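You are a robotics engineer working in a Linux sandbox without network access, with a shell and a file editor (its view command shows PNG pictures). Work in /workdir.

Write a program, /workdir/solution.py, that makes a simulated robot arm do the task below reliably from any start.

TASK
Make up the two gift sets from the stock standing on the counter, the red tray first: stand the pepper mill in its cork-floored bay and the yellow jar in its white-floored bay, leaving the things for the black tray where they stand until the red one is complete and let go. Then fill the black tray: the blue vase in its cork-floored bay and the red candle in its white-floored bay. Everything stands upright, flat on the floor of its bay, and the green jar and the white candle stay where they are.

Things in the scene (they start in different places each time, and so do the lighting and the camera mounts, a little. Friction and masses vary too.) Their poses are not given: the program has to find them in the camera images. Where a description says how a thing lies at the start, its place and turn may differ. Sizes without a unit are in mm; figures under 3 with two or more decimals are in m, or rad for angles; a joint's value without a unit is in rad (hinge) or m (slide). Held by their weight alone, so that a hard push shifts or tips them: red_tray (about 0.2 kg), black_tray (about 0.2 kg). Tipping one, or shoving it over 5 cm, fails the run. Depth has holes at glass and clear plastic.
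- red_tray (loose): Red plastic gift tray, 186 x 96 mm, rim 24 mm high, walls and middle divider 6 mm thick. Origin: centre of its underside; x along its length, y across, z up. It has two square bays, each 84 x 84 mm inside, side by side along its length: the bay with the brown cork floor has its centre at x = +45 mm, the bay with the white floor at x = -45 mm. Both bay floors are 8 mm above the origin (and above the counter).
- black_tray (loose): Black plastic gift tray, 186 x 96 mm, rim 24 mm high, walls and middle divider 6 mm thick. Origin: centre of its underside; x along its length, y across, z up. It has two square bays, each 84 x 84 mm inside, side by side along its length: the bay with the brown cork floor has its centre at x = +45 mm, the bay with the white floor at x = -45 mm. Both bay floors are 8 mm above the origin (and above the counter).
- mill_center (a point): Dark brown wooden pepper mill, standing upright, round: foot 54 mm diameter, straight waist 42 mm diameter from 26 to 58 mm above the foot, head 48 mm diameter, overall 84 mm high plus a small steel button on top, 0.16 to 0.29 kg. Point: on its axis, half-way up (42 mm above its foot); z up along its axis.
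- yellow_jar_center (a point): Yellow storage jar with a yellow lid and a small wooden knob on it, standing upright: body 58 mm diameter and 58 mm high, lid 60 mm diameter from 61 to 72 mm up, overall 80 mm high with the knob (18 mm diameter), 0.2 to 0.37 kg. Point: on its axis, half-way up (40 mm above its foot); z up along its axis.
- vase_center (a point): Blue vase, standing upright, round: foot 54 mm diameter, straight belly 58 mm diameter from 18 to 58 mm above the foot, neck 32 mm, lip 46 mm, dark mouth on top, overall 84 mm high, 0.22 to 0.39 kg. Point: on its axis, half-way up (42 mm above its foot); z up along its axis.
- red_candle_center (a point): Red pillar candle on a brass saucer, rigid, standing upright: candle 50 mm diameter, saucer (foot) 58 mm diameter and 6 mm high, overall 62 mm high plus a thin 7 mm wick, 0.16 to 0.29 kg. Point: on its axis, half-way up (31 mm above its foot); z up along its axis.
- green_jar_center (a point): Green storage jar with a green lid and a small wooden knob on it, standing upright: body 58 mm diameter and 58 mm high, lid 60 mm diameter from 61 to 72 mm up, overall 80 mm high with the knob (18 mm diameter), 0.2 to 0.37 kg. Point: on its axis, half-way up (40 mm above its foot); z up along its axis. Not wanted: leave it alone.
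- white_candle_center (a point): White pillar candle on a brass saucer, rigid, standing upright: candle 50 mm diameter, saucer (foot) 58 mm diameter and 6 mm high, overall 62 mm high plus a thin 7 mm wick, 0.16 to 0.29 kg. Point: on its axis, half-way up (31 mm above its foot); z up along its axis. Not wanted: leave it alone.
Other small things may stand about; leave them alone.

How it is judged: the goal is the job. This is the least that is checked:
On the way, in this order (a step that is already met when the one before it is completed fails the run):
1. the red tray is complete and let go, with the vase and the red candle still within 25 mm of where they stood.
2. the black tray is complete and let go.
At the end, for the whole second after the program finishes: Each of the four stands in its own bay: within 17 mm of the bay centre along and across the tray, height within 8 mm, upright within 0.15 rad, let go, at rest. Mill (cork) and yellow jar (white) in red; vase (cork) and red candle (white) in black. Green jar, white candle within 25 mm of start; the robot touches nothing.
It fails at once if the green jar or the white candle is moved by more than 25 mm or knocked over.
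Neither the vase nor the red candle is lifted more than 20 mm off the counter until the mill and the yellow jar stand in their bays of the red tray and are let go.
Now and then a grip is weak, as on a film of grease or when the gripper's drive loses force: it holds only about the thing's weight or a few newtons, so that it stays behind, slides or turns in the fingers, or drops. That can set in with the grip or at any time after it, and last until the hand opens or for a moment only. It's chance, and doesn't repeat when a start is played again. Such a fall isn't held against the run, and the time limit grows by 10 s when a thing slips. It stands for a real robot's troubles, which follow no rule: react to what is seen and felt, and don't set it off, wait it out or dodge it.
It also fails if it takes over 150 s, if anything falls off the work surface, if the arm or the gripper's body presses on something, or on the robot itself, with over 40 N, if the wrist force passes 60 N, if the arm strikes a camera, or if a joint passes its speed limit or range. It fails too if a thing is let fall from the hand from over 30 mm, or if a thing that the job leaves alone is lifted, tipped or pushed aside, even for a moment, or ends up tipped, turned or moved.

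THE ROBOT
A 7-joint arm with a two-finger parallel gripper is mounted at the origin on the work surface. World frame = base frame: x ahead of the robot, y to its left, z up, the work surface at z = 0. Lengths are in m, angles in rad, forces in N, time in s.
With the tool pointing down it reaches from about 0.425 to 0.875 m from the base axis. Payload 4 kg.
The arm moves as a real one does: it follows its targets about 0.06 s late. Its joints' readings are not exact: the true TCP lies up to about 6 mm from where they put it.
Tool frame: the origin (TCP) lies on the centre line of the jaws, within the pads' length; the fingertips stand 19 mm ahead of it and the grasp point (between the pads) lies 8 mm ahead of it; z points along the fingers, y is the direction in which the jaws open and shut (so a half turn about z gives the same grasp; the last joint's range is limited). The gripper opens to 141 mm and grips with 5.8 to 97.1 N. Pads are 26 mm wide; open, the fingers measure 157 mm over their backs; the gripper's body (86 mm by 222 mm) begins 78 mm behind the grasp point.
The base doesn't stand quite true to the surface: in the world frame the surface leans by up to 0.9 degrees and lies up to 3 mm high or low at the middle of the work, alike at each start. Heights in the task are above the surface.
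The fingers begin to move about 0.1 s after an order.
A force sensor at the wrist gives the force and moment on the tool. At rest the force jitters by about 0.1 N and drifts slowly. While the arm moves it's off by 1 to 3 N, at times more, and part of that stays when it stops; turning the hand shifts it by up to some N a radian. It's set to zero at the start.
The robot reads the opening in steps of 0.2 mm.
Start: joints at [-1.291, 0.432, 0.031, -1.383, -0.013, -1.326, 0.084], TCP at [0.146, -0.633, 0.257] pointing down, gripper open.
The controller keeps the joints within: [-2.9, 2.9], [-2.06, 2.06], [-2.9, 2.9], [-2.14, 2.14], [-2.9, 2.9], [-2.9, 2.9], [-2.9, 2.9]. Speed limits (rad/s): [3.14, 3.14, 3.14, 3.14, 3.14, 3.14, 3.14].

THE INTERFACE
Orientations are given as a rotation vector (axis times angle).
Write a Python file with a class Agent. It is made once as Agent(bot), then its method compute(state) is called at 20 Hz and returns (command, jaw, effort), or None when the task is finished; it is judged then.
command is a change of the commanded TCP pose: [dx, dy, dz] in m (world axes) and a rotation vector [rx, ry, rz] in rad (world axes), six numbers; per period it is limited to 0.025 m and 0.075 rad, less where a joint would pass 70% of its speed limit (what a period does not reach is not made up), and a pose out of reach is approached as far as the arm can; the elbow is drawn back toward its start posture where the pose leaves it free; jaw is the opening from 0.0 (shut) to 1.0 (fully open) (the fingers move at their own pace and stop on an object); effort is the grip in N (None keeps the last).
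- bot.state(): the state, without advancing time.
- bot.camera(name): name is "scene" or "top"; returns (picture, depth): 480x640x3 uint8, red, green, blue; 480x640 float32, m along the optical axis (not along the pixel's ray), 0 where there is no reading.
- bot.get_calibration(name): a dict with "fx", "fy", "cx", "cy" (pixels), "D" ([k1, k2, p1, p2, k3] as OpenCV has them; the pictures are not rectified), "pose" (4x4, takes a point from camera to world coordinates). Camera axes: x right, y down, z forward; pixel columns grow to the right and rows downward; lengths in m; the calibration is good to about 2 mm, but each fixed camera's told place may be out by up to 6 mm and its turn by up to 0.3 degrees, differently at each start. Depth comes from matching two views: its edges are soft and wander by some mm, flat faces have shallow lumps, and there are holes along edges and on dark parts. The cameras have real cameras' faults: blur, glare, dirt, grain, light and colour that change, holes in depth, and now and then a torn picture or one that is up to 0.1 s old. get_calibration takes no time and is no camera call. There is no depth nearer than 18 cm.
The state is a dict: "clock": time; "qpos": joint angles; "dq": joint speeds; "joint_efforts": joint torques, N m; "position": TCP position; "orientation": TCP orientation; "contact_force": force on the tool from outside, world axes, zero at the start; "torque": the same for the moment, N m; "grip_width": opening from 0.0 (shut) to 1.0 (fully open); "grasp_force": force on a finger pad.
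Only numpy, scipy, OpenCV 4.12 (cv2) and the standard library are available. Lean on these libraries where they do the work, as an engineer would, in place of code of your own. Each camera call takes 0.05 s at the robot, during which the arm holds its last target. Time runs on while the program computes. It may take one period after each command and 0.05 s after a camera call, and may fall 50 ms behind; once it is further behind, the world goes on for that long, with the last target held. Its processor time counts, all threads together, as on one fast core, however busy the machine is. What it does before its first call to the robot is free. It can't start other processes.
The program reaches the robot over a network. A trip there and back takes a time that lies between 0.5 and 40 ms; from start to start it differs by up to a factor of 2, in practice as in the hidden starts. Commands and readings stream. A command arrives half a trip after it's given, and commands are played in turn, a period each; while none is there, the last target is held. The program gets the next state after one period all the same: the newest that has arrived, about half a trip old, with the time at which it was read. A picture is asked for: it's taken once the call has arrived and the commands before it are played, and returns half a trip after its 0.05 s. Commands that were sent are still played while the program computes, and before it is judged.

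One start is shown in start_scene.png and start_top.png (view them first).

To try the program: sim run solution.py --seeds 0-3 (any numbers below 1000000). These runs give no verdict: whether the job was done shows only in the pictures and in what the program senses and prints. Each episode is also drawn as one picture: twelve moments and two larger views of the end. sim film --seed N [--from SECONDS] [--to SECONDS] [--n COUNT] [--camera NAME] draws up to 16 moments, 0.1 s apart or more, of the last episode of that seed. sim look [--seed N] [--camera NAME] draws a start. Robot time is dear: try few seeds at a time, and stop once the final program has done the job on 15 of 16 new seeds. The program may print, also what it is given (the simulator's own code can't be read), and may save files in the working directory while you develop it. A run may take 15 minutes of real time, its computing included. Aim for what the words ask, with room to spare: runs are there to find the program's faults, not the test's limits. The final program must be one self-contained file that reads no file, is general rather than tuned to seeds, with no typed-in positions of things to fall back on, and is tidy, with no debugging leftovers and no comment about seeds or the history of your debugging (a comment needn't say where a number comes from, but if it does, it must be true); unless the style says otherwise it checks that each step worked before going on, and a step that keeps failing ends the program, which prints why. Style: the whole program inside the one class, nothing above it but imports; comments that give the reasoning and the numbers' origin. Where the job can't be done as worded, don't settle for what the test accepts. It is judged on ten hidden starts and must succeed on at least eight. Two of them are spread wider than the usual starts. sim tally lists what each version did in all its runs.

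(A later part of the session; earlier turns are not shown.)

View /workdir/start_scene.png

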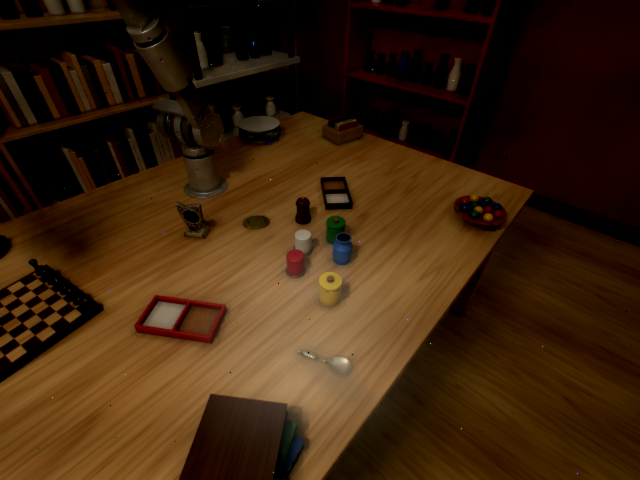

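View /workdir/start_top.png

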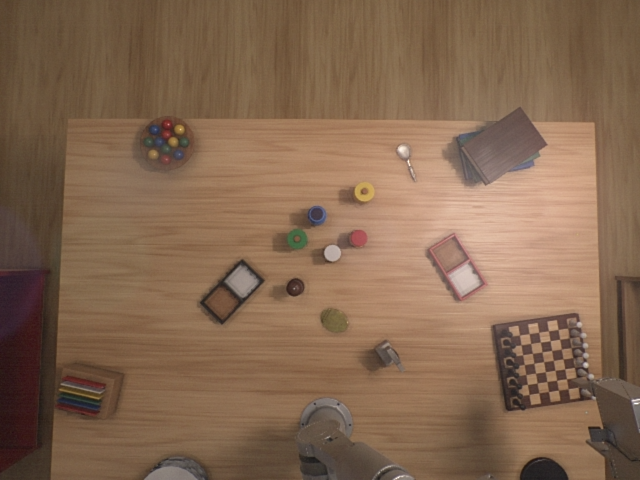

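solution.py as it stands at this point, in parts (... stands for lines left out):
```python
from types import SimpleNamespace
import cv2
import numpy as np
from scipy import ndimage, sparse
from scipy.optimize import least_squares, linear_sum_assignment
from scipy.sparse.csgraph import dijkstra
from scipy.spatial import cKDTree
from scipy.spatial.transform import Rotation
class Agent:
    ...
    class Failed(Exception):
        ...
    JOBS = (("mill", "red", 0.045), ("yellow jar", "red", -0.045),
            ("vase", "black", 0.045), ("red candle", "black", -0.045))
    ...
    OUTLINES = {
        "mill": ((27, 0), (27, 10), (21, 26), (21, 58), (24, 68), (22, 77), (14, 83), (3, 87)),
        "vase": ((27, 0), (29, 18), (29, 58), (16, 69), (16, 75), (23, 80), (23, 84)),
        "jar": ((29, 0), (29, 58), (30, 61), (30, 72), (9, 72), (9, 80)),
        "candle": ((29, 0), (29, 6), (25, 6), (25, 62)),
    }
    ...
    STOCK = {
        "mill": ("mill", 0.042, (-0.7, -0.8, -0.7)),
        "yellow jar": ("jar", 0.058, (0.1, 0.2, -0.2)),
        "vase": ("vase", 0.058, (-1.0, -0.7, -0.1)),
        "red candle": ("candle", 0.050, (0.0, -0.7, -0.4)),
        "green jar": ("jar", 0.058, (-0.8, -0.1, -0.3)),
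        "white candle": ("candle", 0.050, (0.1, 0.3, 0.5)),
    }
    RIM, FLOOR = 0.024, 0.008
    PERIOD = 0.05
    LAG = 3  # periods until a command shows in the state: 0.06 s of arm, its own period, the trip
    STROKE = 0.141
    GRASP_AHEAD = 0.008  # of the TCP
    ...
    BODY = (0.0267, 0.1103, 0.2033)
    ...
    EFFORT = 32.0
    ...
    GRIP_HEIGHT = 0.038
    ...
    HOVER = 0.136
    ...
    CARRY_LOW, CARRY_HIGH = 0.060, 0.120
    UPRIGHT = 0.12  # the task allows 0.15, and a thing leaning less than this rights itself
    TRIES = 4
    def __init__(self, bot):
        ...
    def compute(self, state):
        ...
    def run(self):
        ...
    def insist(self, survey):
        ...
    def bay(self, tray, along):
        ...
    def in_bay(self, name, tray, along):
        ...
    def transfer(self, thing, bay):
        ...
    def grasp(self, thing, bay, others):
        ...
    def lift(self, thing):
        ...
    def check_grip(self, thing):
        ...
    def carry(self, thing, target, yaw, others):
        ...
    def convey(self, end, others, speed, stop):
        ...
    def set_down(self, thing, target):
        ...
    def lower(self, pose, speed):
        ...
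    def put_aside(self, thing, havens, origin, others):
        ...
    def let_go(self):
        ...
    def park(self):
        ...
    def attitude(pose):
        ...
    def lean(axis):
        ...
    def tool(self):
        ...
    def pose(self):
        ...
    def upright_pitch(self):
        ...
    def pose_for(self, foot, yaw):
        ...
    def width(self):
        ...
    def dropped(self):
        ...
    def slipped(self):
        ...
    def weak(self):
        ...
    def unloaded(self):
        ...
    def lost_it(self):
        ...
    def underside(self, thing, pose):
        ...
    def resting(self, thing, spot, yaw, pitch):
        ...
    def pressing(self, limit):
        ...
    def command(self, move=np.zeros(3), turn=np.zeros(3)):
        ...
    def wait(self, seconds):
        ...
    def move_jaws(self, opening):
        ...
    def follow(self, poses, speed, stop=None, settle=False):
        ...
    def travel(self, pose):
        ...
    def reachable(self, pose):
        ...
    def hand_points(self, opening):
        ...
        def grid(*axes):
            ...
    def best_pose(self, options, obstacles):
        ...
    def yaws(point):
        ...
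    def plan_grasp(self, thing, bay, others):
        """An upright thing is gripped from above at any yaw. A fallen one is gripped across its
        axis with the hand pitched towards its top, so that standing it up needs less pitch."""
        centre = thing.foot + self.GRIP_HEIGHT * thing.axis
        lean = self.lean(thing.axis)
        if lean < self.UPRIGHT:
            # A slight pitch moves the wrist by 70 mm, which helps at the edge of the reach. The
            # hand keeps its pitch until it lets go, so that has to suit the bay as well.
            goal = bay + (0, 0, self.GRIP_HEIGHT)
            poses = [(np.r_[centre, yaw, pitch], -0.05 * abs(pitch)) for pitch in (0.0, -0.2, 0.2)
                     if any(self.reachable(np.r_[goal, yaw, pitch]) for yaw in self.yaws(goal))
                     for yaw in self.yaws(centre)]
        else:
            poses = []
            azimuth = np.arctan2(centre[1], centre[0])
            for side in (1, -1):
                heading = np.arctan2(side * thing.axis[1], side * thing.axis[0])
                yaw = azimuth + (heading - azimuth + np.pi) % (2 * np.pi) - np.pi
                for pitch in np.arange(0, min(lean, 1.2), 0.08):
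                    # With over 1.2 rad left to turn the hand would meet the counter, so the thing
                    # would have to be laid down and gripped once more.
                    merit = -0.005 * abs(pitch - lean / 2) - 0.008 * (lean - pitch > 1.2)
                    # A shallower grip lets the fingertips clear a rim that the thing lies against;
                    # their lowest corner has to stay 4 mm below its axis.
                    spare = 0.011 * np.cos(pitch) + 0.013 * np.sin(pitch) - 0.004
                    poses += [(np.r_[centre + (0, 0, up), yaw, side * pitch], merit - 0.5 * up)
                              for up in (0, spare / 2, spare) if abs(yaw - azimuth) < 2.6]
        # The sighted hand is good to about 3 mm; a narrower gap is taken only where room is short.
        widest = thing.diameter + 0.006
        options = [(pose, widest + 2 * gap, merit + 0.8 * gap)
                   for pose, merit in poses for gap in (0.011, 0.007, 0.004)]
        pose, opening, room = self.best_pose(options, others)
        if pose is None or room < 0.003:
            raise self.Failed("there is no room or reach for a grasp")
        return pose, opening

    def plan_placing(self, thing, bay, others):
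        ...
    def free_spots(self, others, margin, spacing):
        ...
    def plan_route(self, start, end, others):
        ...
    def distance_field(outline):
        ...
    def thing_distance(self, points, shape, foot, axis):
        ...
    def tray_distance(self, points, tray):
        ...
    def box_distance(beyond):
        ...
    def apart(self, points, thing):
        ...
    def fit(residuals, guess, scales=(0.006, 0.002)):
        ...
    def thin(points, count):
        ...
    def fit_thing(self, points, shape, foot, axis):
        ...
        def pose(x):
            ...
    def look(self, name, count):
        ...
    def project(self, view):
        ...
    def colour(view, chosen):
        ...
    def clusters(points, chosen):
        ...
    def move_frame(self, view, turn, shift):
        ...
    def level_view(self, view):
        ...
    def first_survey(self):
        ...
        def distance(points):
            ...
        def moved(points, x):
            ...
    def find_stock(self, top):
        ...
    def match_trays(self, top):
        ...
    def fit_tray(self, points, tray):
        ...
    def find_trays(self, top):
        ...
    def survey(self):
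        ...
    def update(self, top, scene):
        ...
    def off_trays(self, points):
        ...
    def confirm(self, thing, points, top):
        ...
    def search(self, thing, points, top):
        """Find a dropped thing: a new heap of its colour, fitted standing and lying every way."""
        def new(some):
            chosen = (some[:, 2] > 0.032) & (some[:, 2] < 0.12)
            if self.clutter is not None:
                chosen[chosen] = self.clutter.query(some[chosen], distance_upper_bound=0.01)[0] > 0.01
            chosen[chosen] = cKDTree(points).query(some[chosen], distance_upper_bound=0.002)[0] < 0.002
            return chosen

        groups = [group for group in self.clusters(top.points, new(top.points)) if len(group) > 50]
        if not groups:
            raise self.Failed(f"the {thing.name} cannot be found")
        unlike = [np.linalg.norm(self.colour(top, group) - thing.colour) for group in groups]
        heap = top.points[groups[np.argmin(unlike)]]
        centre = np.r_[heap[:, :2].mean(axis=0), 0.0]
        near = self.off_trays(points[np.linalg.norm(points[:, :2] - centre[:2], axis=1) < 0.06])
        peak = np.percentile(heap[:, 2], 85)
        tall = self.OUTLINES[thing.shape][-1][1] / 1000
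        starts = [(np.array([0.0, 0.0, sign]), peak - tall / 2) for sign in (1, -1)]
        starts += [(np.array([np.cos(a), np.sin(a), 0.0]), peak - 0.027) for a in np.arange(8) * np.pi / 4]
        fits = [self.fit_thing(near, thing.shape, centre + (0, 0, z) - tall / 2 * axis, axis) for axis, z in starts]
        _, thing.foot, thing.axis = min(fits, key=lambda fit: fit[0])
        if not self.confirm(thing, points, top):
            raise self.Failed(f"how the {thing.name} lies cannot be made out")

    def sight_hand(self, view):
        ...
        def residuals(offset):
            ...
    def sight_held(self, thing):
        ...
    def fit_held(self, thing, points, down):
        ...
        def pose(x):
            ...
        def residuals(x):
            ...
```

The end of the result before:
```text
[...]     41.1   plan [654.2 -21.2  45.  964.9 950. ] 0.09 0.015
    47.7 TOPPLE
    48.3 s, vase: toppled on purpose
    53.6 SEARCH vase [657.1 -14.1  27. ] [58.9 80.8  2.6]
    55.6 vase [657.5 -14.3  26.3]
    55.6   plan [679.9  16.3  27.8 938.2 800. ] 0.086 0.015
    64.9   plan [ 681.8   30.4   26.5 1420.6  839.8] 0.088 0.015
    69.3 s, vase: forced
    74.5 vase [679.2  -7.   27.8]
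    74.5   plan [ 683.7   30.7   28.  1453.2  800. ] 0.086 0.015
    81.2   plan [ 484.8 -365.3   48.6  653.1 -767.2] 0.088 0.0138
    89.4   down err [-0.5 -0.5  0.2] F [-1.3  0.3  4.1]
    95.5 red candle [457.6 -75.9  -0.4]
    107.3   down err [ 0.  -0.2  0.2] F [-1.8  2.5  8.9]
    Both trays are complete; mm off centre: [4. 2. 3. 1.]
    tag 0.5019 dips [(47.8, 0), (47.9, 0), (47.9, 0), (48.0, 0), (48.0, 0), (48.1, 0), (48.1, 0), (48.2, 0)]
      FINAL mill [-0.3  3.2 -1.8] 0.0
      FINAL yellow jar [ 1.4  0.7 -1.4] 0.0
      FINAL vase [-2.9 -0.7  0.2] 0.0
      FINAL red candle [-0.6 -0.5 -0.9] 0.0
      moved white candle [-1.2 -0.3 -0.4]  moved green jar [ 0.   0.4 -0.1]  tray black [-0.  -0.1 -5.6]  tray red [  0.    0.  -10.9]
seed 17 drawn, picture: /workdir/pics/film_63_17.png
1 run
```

```bash
cd /workdir; python3 - <<'E'
s=open('solution.py').read()
def rep(a,b):
    global s
    assert s.count(a)>=1,a
    s=s.replace(a,b)
rep("np.arange(0, min(lean, 1.2), 0.08)","np.arange(-0.4, min(lean, 1.2), 0.08)")
rep("0.013 * np.sin(pitch) - 0.004","0.013 * abs(np.sin(pitch)) - 0.004")
rep("axis with the hand pitched towards its top, so that standing it up needs less pitch.","axis, with the hand leaning towards its top if the reach allows, which leaves less to turn.")
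rep('''        starts += [(np.array([np.cos(a), np.sin(a), 0.0]), peak - 0.027) for a in np.arange(8) * np.pi / 4]
        fits = [self.fit_thing(near, thing.shape, centre + (0, 0, z) - tall / 2 * axis, axis) for axis, z in starts]
''','''        starts += [(np.array([np.cos(a), np.sin(a), 0.0]), peak - 0.027) for a in np.arange(8) * np.pi / 4]
        fits = [self.fit_thing(near, thing.shape, centre + (0, 0, z) - tall / 2 * axis, axis)
                for axis, z in starts]
''')
open('solution.py','w').write(s)
E
cat solution.py devtail.py > dev.py
(cat dev.py fault.py; echo "PLAN={'mill':'behind','yellow jar':'rim','vase':'weakrim','red candle':'rim'}") > t2.py
sim run t2.py --seeds 13 | grep -v -e ' hand \[.*\]$' -e printed -e ' held '
```

```text
seed 13: ran (96.45 s, 2.28 s of it while the program computed)
  peaks (forces smoothed over 0.04 s; joint_speed as a share of its limit): {'wrist_N': 11.9, 'joint_speed': 0.41}
    1.7 mill [517.2 139.1  -1. ]
    8.1 INJECT behind mill
    8.6 s, mill: it fell from the fingers
    13.2 mill [518.7 139.3  -0.8]
    24.3   down err [ 0.4  0.4 -1.7] F [-2.1  1.3 10. ]
    28.5 yellow jar [661.  -43.2  -0.1]
    33.9 s, yellow jar: the grip is weak; gripping again
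    37.6 INJECT rim yellow jar
    41.5 s, yellow jar: it has slid in the fingers
    45.7 vase [577.   31.7   0.9]
    53.0 INJECT weakrim vase
    56.7 s, vase: the grip has gone weak
    61.0 red candle [685.7 181.6  -0.5]
    67.9 INJECT rim red candle
    68.6 s, red candle: it fell from the fingers
    72.6 SEARCH red candle [590.3 256.9  37.7] [-91.2 -40.   -8.9]
    74.6 red candle [588.2 257.7  37.4]
    74.6   plan [ 554.1  241.1   45.   452.2 -320. ] 0.078 0.0135
    80.5   plan [ 562.2  263.3   45.1 1720.5 1328.9] 0.08 0.0089
    89.0   down err [ 0.1 -0.1  0.8] F [-0.5 -0.   3.5]
    Both trays are complete; mm off centre: [2. 3. 4. 1.]
    tag 0.4988 dips [(8.3, 0), (8.3, 0), (8.4, 0), (8.4, 0), (37.7, 0), (37.8, 14), (37.8, 10), (37.9, 9)]
      FINAL mill [ 0.2  0.  -2.3] 0.0
      FINAL yellow jar [-2.  -2.2 -0.1] 0.0
      FINAL vase [-3.2  3.   0.6] 0.0
      FINAL red candle [-0.1  1.   0.8] 0.0
      moved white candle [ 0.  -0.4  0.1]  moved green jar [-0.  -0.  -0.1]  tray black [-1.6  1.3 36.3]  tray red [-0.2 -0.3 -4.2]
seed 13 drawn, picture: /workdir/pics/film_64_13.png
1 run
```

```bash
cd /workdir; md5sum solution.py; sim run solution.py --seeds 500-507 | grep -v printed:; sim run solution.py --seeds 508-515 | grep -v printed:
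```

```text
c38a78a71cab9773c2dafe93d903e94e  solution.py
seed 500: ran (71.53 s, 1.28 s of it while the program computed)
  peaks (forces smoothed over 0.04 s; joint_speed as a share of its limit): {'wrist_N': 7.34, 'joint_speed': 0.44}
    Both trays are complete; mm off centre: [2. 1. 2. 2.]
seed 501: ran (69.08 s, 1.48 s of it while the program computed)
  peaks (forces smoothed over 0.04 s; joint_speed as a share of its limit): {'wrist_N': 7.31, 'joint_speed': 0.27}
    Both trays are complete; mm off centre: [4. 2. 2. 1.]
seed 502: ran (72.01 s, 1.29 s of it while the program computed)
  peaks (forces smoothed over 0.04 s; joint_speed as a share of its limit): {'wrist_N': 11.6, 'joint_speed': 0.49}
    Both trays are complete; mm off centre: [3. 2. 2. 4.]
seed 503: ran (72.46 s, 1.49 s of it while the program computed)
  peaks (forces smoothed over 0.04 s; joint_speed as a share of its limit): {'wrist_N': 7.29, 'joint_speed': 0.26}
    23.3 s, yellow jar: the grip is weak; gripping again
    Both trays are complete; mm off centre: [2. 1. 2. 5.]
seed 504: ran (69.83 s, 1.18 s of it while the program computed)
  peaks (forces smoothed over 0.04 s; joint_speed as a share of its limit): {'wrist_N': 16.29, 'joint_speed': 0.49}
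    Both trays are complete; mm off centre: [2. 1. 3. 3.]
seed 505: ran (72.41 s, 1.58 s of it while the program computed)
  peaks (forces smoothed over 0.04 s; joint_speed as a share of its limit): {'wrist_N': 6.72, 'joint_speed': 0.29}
    Both trays are complete; mm off centre: [1. 1. 2. 2.]
seed 506: ran (70.03 s, 1.17 s of it while the program computed)
  peaks (forces smoothed over 0.04 s; joint_speed as a share of its limit): {'wrist_N': 8.15, 'joint_speed': 0.34}
    Both trays are complete; mm off centre: [2. 3. 1. 2.]
seed 507: ran (69.01 s, 1.23 s of it while the program computed)
  peaks (forces smoothed over 0.04 s; joint_speed as a share of its limit): {'wrist_N': 10.75, 'joint_speed': 0.48}
    Both trays are complete; mm off centre: [2. 1. 1. 2.]
seed 500 drawn, picture: /workdir/pics/film_72_500.png
seed 501 drawn, picture: /workdir/pics/film_72_501.png
seed 502 drawn, picture: /workdir/pics/film_72_502.png
seed 503 drawn, picture: /workdir/pics/film_72_503.png
seed 504 drawn, picture: /workdir/pics/film_72_504.png
seed 505 drawn, picture: /workdir/pics/film_72_505.png
seed 506 drawn, picture: /workdir/pics/film_72_506.png
seed 507 drawn, picture: /workdir/pics/film_72_507.png
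8 run
seed 508: ran (69.15 s, 1.31 s of it while the program computed)
  peaks (forces smoothed over 0.04 s; joint_speed as a share of its limit): {'wrist_N': 15.8, 'joint_speed': 0.45}
    Both trays are complete; mm off centre: [2. 1. 5. 4.]
seed 509: ran (68.77 s, 1.21 s of it while the program computed)
  peaks (forces smoothed over 0.04 s; joint_speed as a share of its limit): {'wrist_N': 5.86, 'joint_speed': 0.39}
    Both trays are complete; mm off centre: [2. 1. 3. 6.]
seed 510: ran (72.81 s, 1.68 s of it while the program computed)
  peaks (forces smoothed over 0.04 s; joint_speed as a share of its limit): {'wrist_N': 10.6, 'joint_speed': 0.4}
    Both trays are complete; mm off centre: [3. 3. 2. 1.]
seed 511: ran (70.87 s, 1.77 s of it while the program computed)
  peaks (forces smoothed over 0.04 s; joint_speed as a share of its limit): {'wrist_N': 12.6, 'joint_speed': 0.48}
    Both trays are complete; mm off centre: [4. 2. 1. 1.]
seed 512: ran (71.24 s, 1.24 s of it while the program computed)
  peaks (forces smoothed over 0.04 s; joint_speed as a share of its limit): {'wrist_N': 8.73, 'joint_speed': 0.27}
    Both trays are complete; mm off centre: [2. 5. 1. 1.]
seed 513: ran (70.71 s, 1.26 s of it while the program computed)
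  peaks (forces smoothed over 0.04 s; joint_speed as a share of its limit): {'wrist_N': 6.58, 'joint_speed': 0.49}
    38.2 s, vase: the grip is weak; gripping again
    39.4 s, vase: the grip is weak; gripping again
    Both trays are complete; mm off centre: [3. 1. 3. 2.]
seed 514: ran (69.03 s, 1.23 s of it while the program computed)
  peaks (forces smoothed over 0.04 s; joint_speed as a share of its limit): {'wrist_N': 11.81, 'joint_speed': 0.49}
    Both trays are complete; mm off centre: [3. 2. 1. 1.]
seed 515: ran (70.08 s, 1.66 s of it while the program computed)
  peaks (forces smoothed over 0.04 s; joint_speed as a share of its limit): {'wrist_N': 16.22, 'joint_speed': 0.48}
    Both trays are complete; mm off centre: [2. 1. 0. 2.]
seed 508 drawn, picture: /workdir/pics/film_80_508.png
seed 509 drawn, picture: /workdir/pics/film_80_509.png
seed 510 drawn, picture: /workdir/pics/film_80_510.png
seed 511 drawn, picture: /workdir/pics/film_80_511.png
seed 512 drawn, picture: /workdir/pics/film_80_512.png
seed 513 drawn, picture: /workdir/pics/film_80_513.png
seed 514 drawn, picture: /workdir/pics/film_80_514.png
seed 515 drawn, picture: /workdir/pics/film_80_515.png
8 run
```

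```bash
cd /workdir; python3 -c "
import cv2,glob,numpy as np
I=[cv2.resize(cv2.imread(f)[675+150:675+330,130:470],None,fx=1.45,fy=1.45,interpolation=cv2.INTER_CUBIC) for f in sorted(glob.glob('pics/film_*_5[01][0-9].png'))]
cv2.imwrite('s.png',np.vstack([np.hstack(I[i:i+4]) for i in range(0,16,4)]))"; sim tally | tail -25; md5sum solution.py
```

View /workdir/s.png

```text
versions 1-5: 20 runs
version 6, scan.py: 24 runs, on seeds 10-33; peak wrist force 0 N, highest fall 0 mm, largest shift of a thing to be left alone 0 mm
version 7, dev.py: 1 runs, on seeds 32; peak wrist force 9 N, highest fall 0 mm, largest shift of a thing to be left alone 0 mm
version 8, t1.py: 1 runs, on seeds 10; peak wrist force 10 N, highest fall 2 mm, largest shift of a thing to be left alone 0 mm
version 9, t2.py: 1 runs, on seeds 11; peak wrist force 6 N, highest fall 3 mm, largest shift of a thing to be left alone 0 mm
version 10, dev.py: 8 runs, on seeds 34-41; peak wrist force 12 N, highest fall 0 mm, largest shift of a thing to be left alone 0 mm
version 11, t1.py: 1 runs, on seeds 12; peak wrist force 11 N, highest fall 35 mm, largest shift of a thing to be left alone 0 mm
version 12, t2.py: 2 runs, on seeds 13-14; peak wrist force 21 N, highest fall 16 mm, largest shift of a thing to be left alone 0 mm
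version 13, t2.py: 3 runs, on seeds 13,15-16; peak wrist force 12 N, highest fall 21 mm, largest shift of a thing to be left alone 0 mm
version 14, t2.py: 1 runs, on seeds 13; peak wrist force 11 N, highest fall 20 mm, largest shift of a thing to be left alone 0 mm
version 15, t1.py: 1 runs, on seeds 17; peak wrist force 10 N, highest fall 2 mm, largest shift of a thing to be left alone 0 mm
version 16, t2.py: 1 runs, on seeds 13; peak wrist force 12 N, highest fall 19 mm, largest shift of a thing to be left alone 0 mm
version 17, solution.py as it stands: 16 runs, on seeds 500-515; peak wrist force 16 N, highest fall 0 mm, largest shift of a thing to be left alone 0 mm
c38a78a71cab9773c2dafe93d903e94e  solution.py
```

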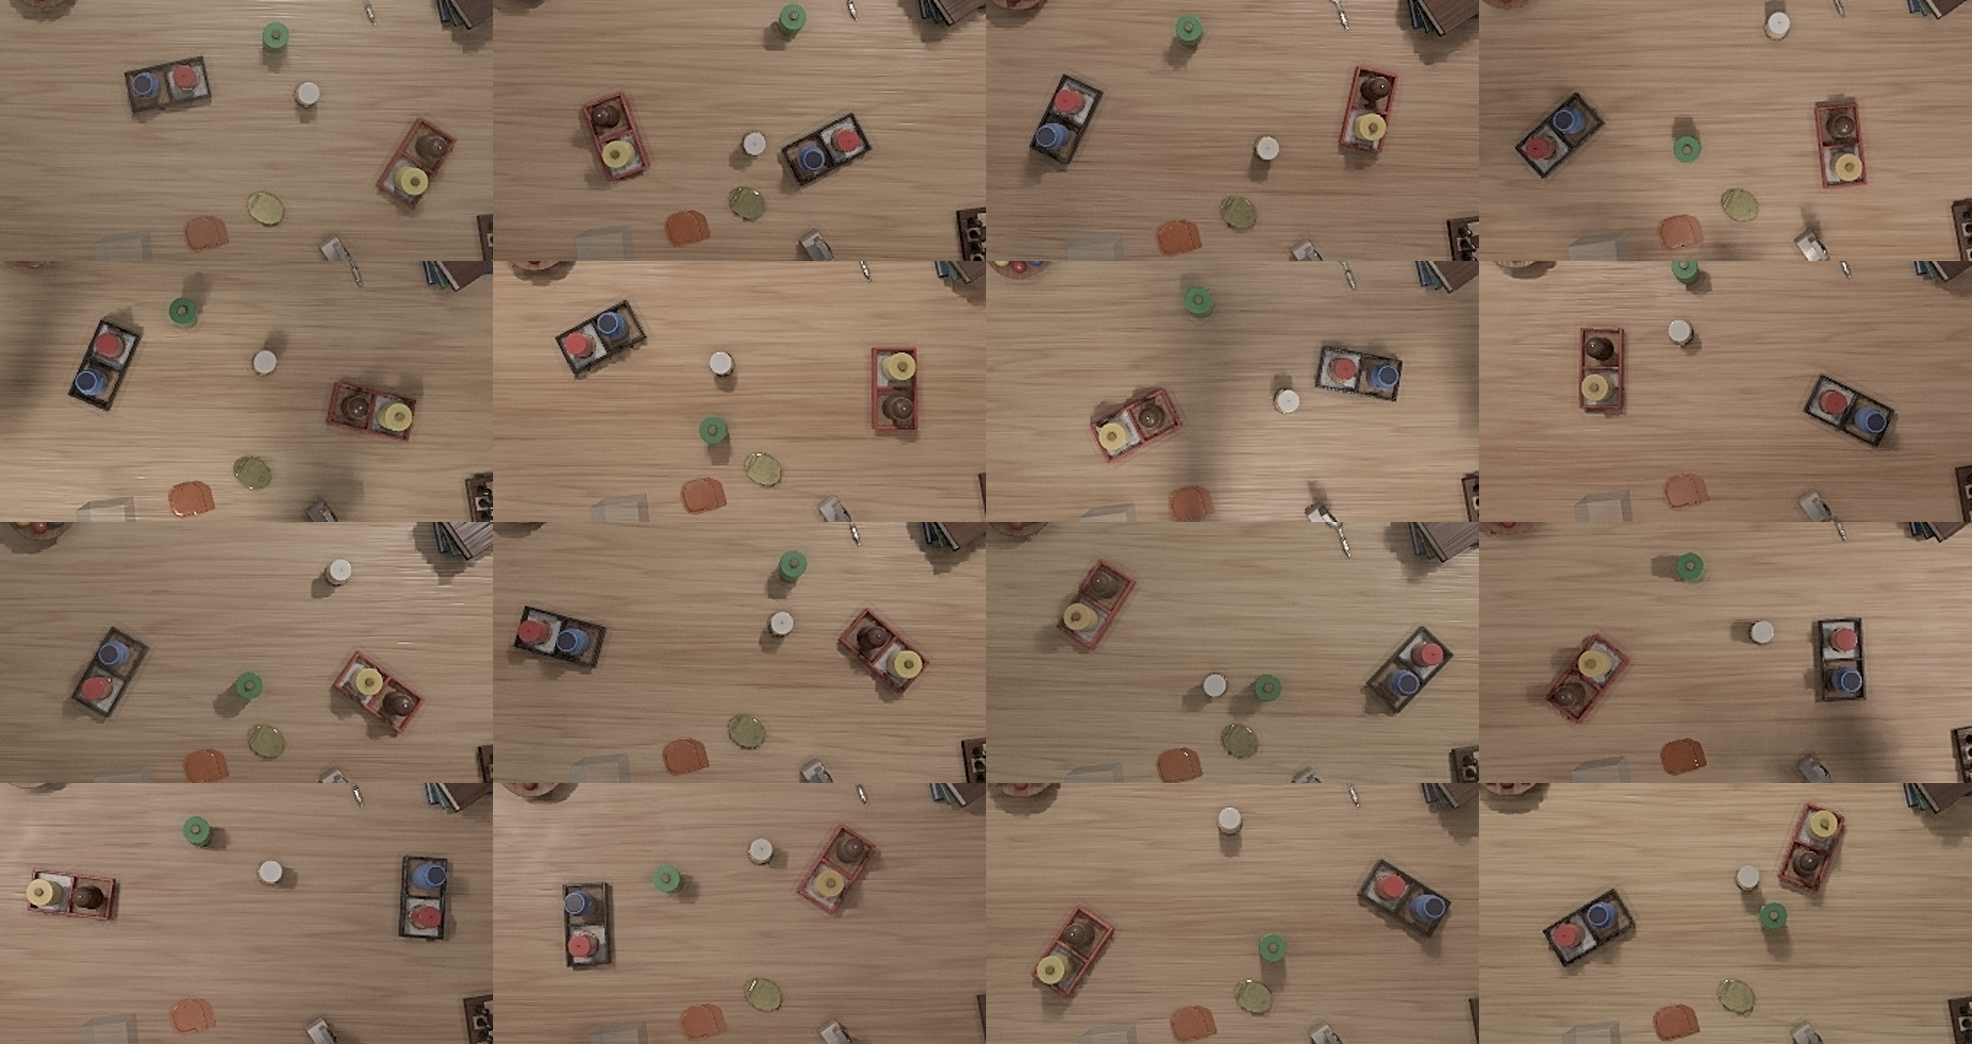

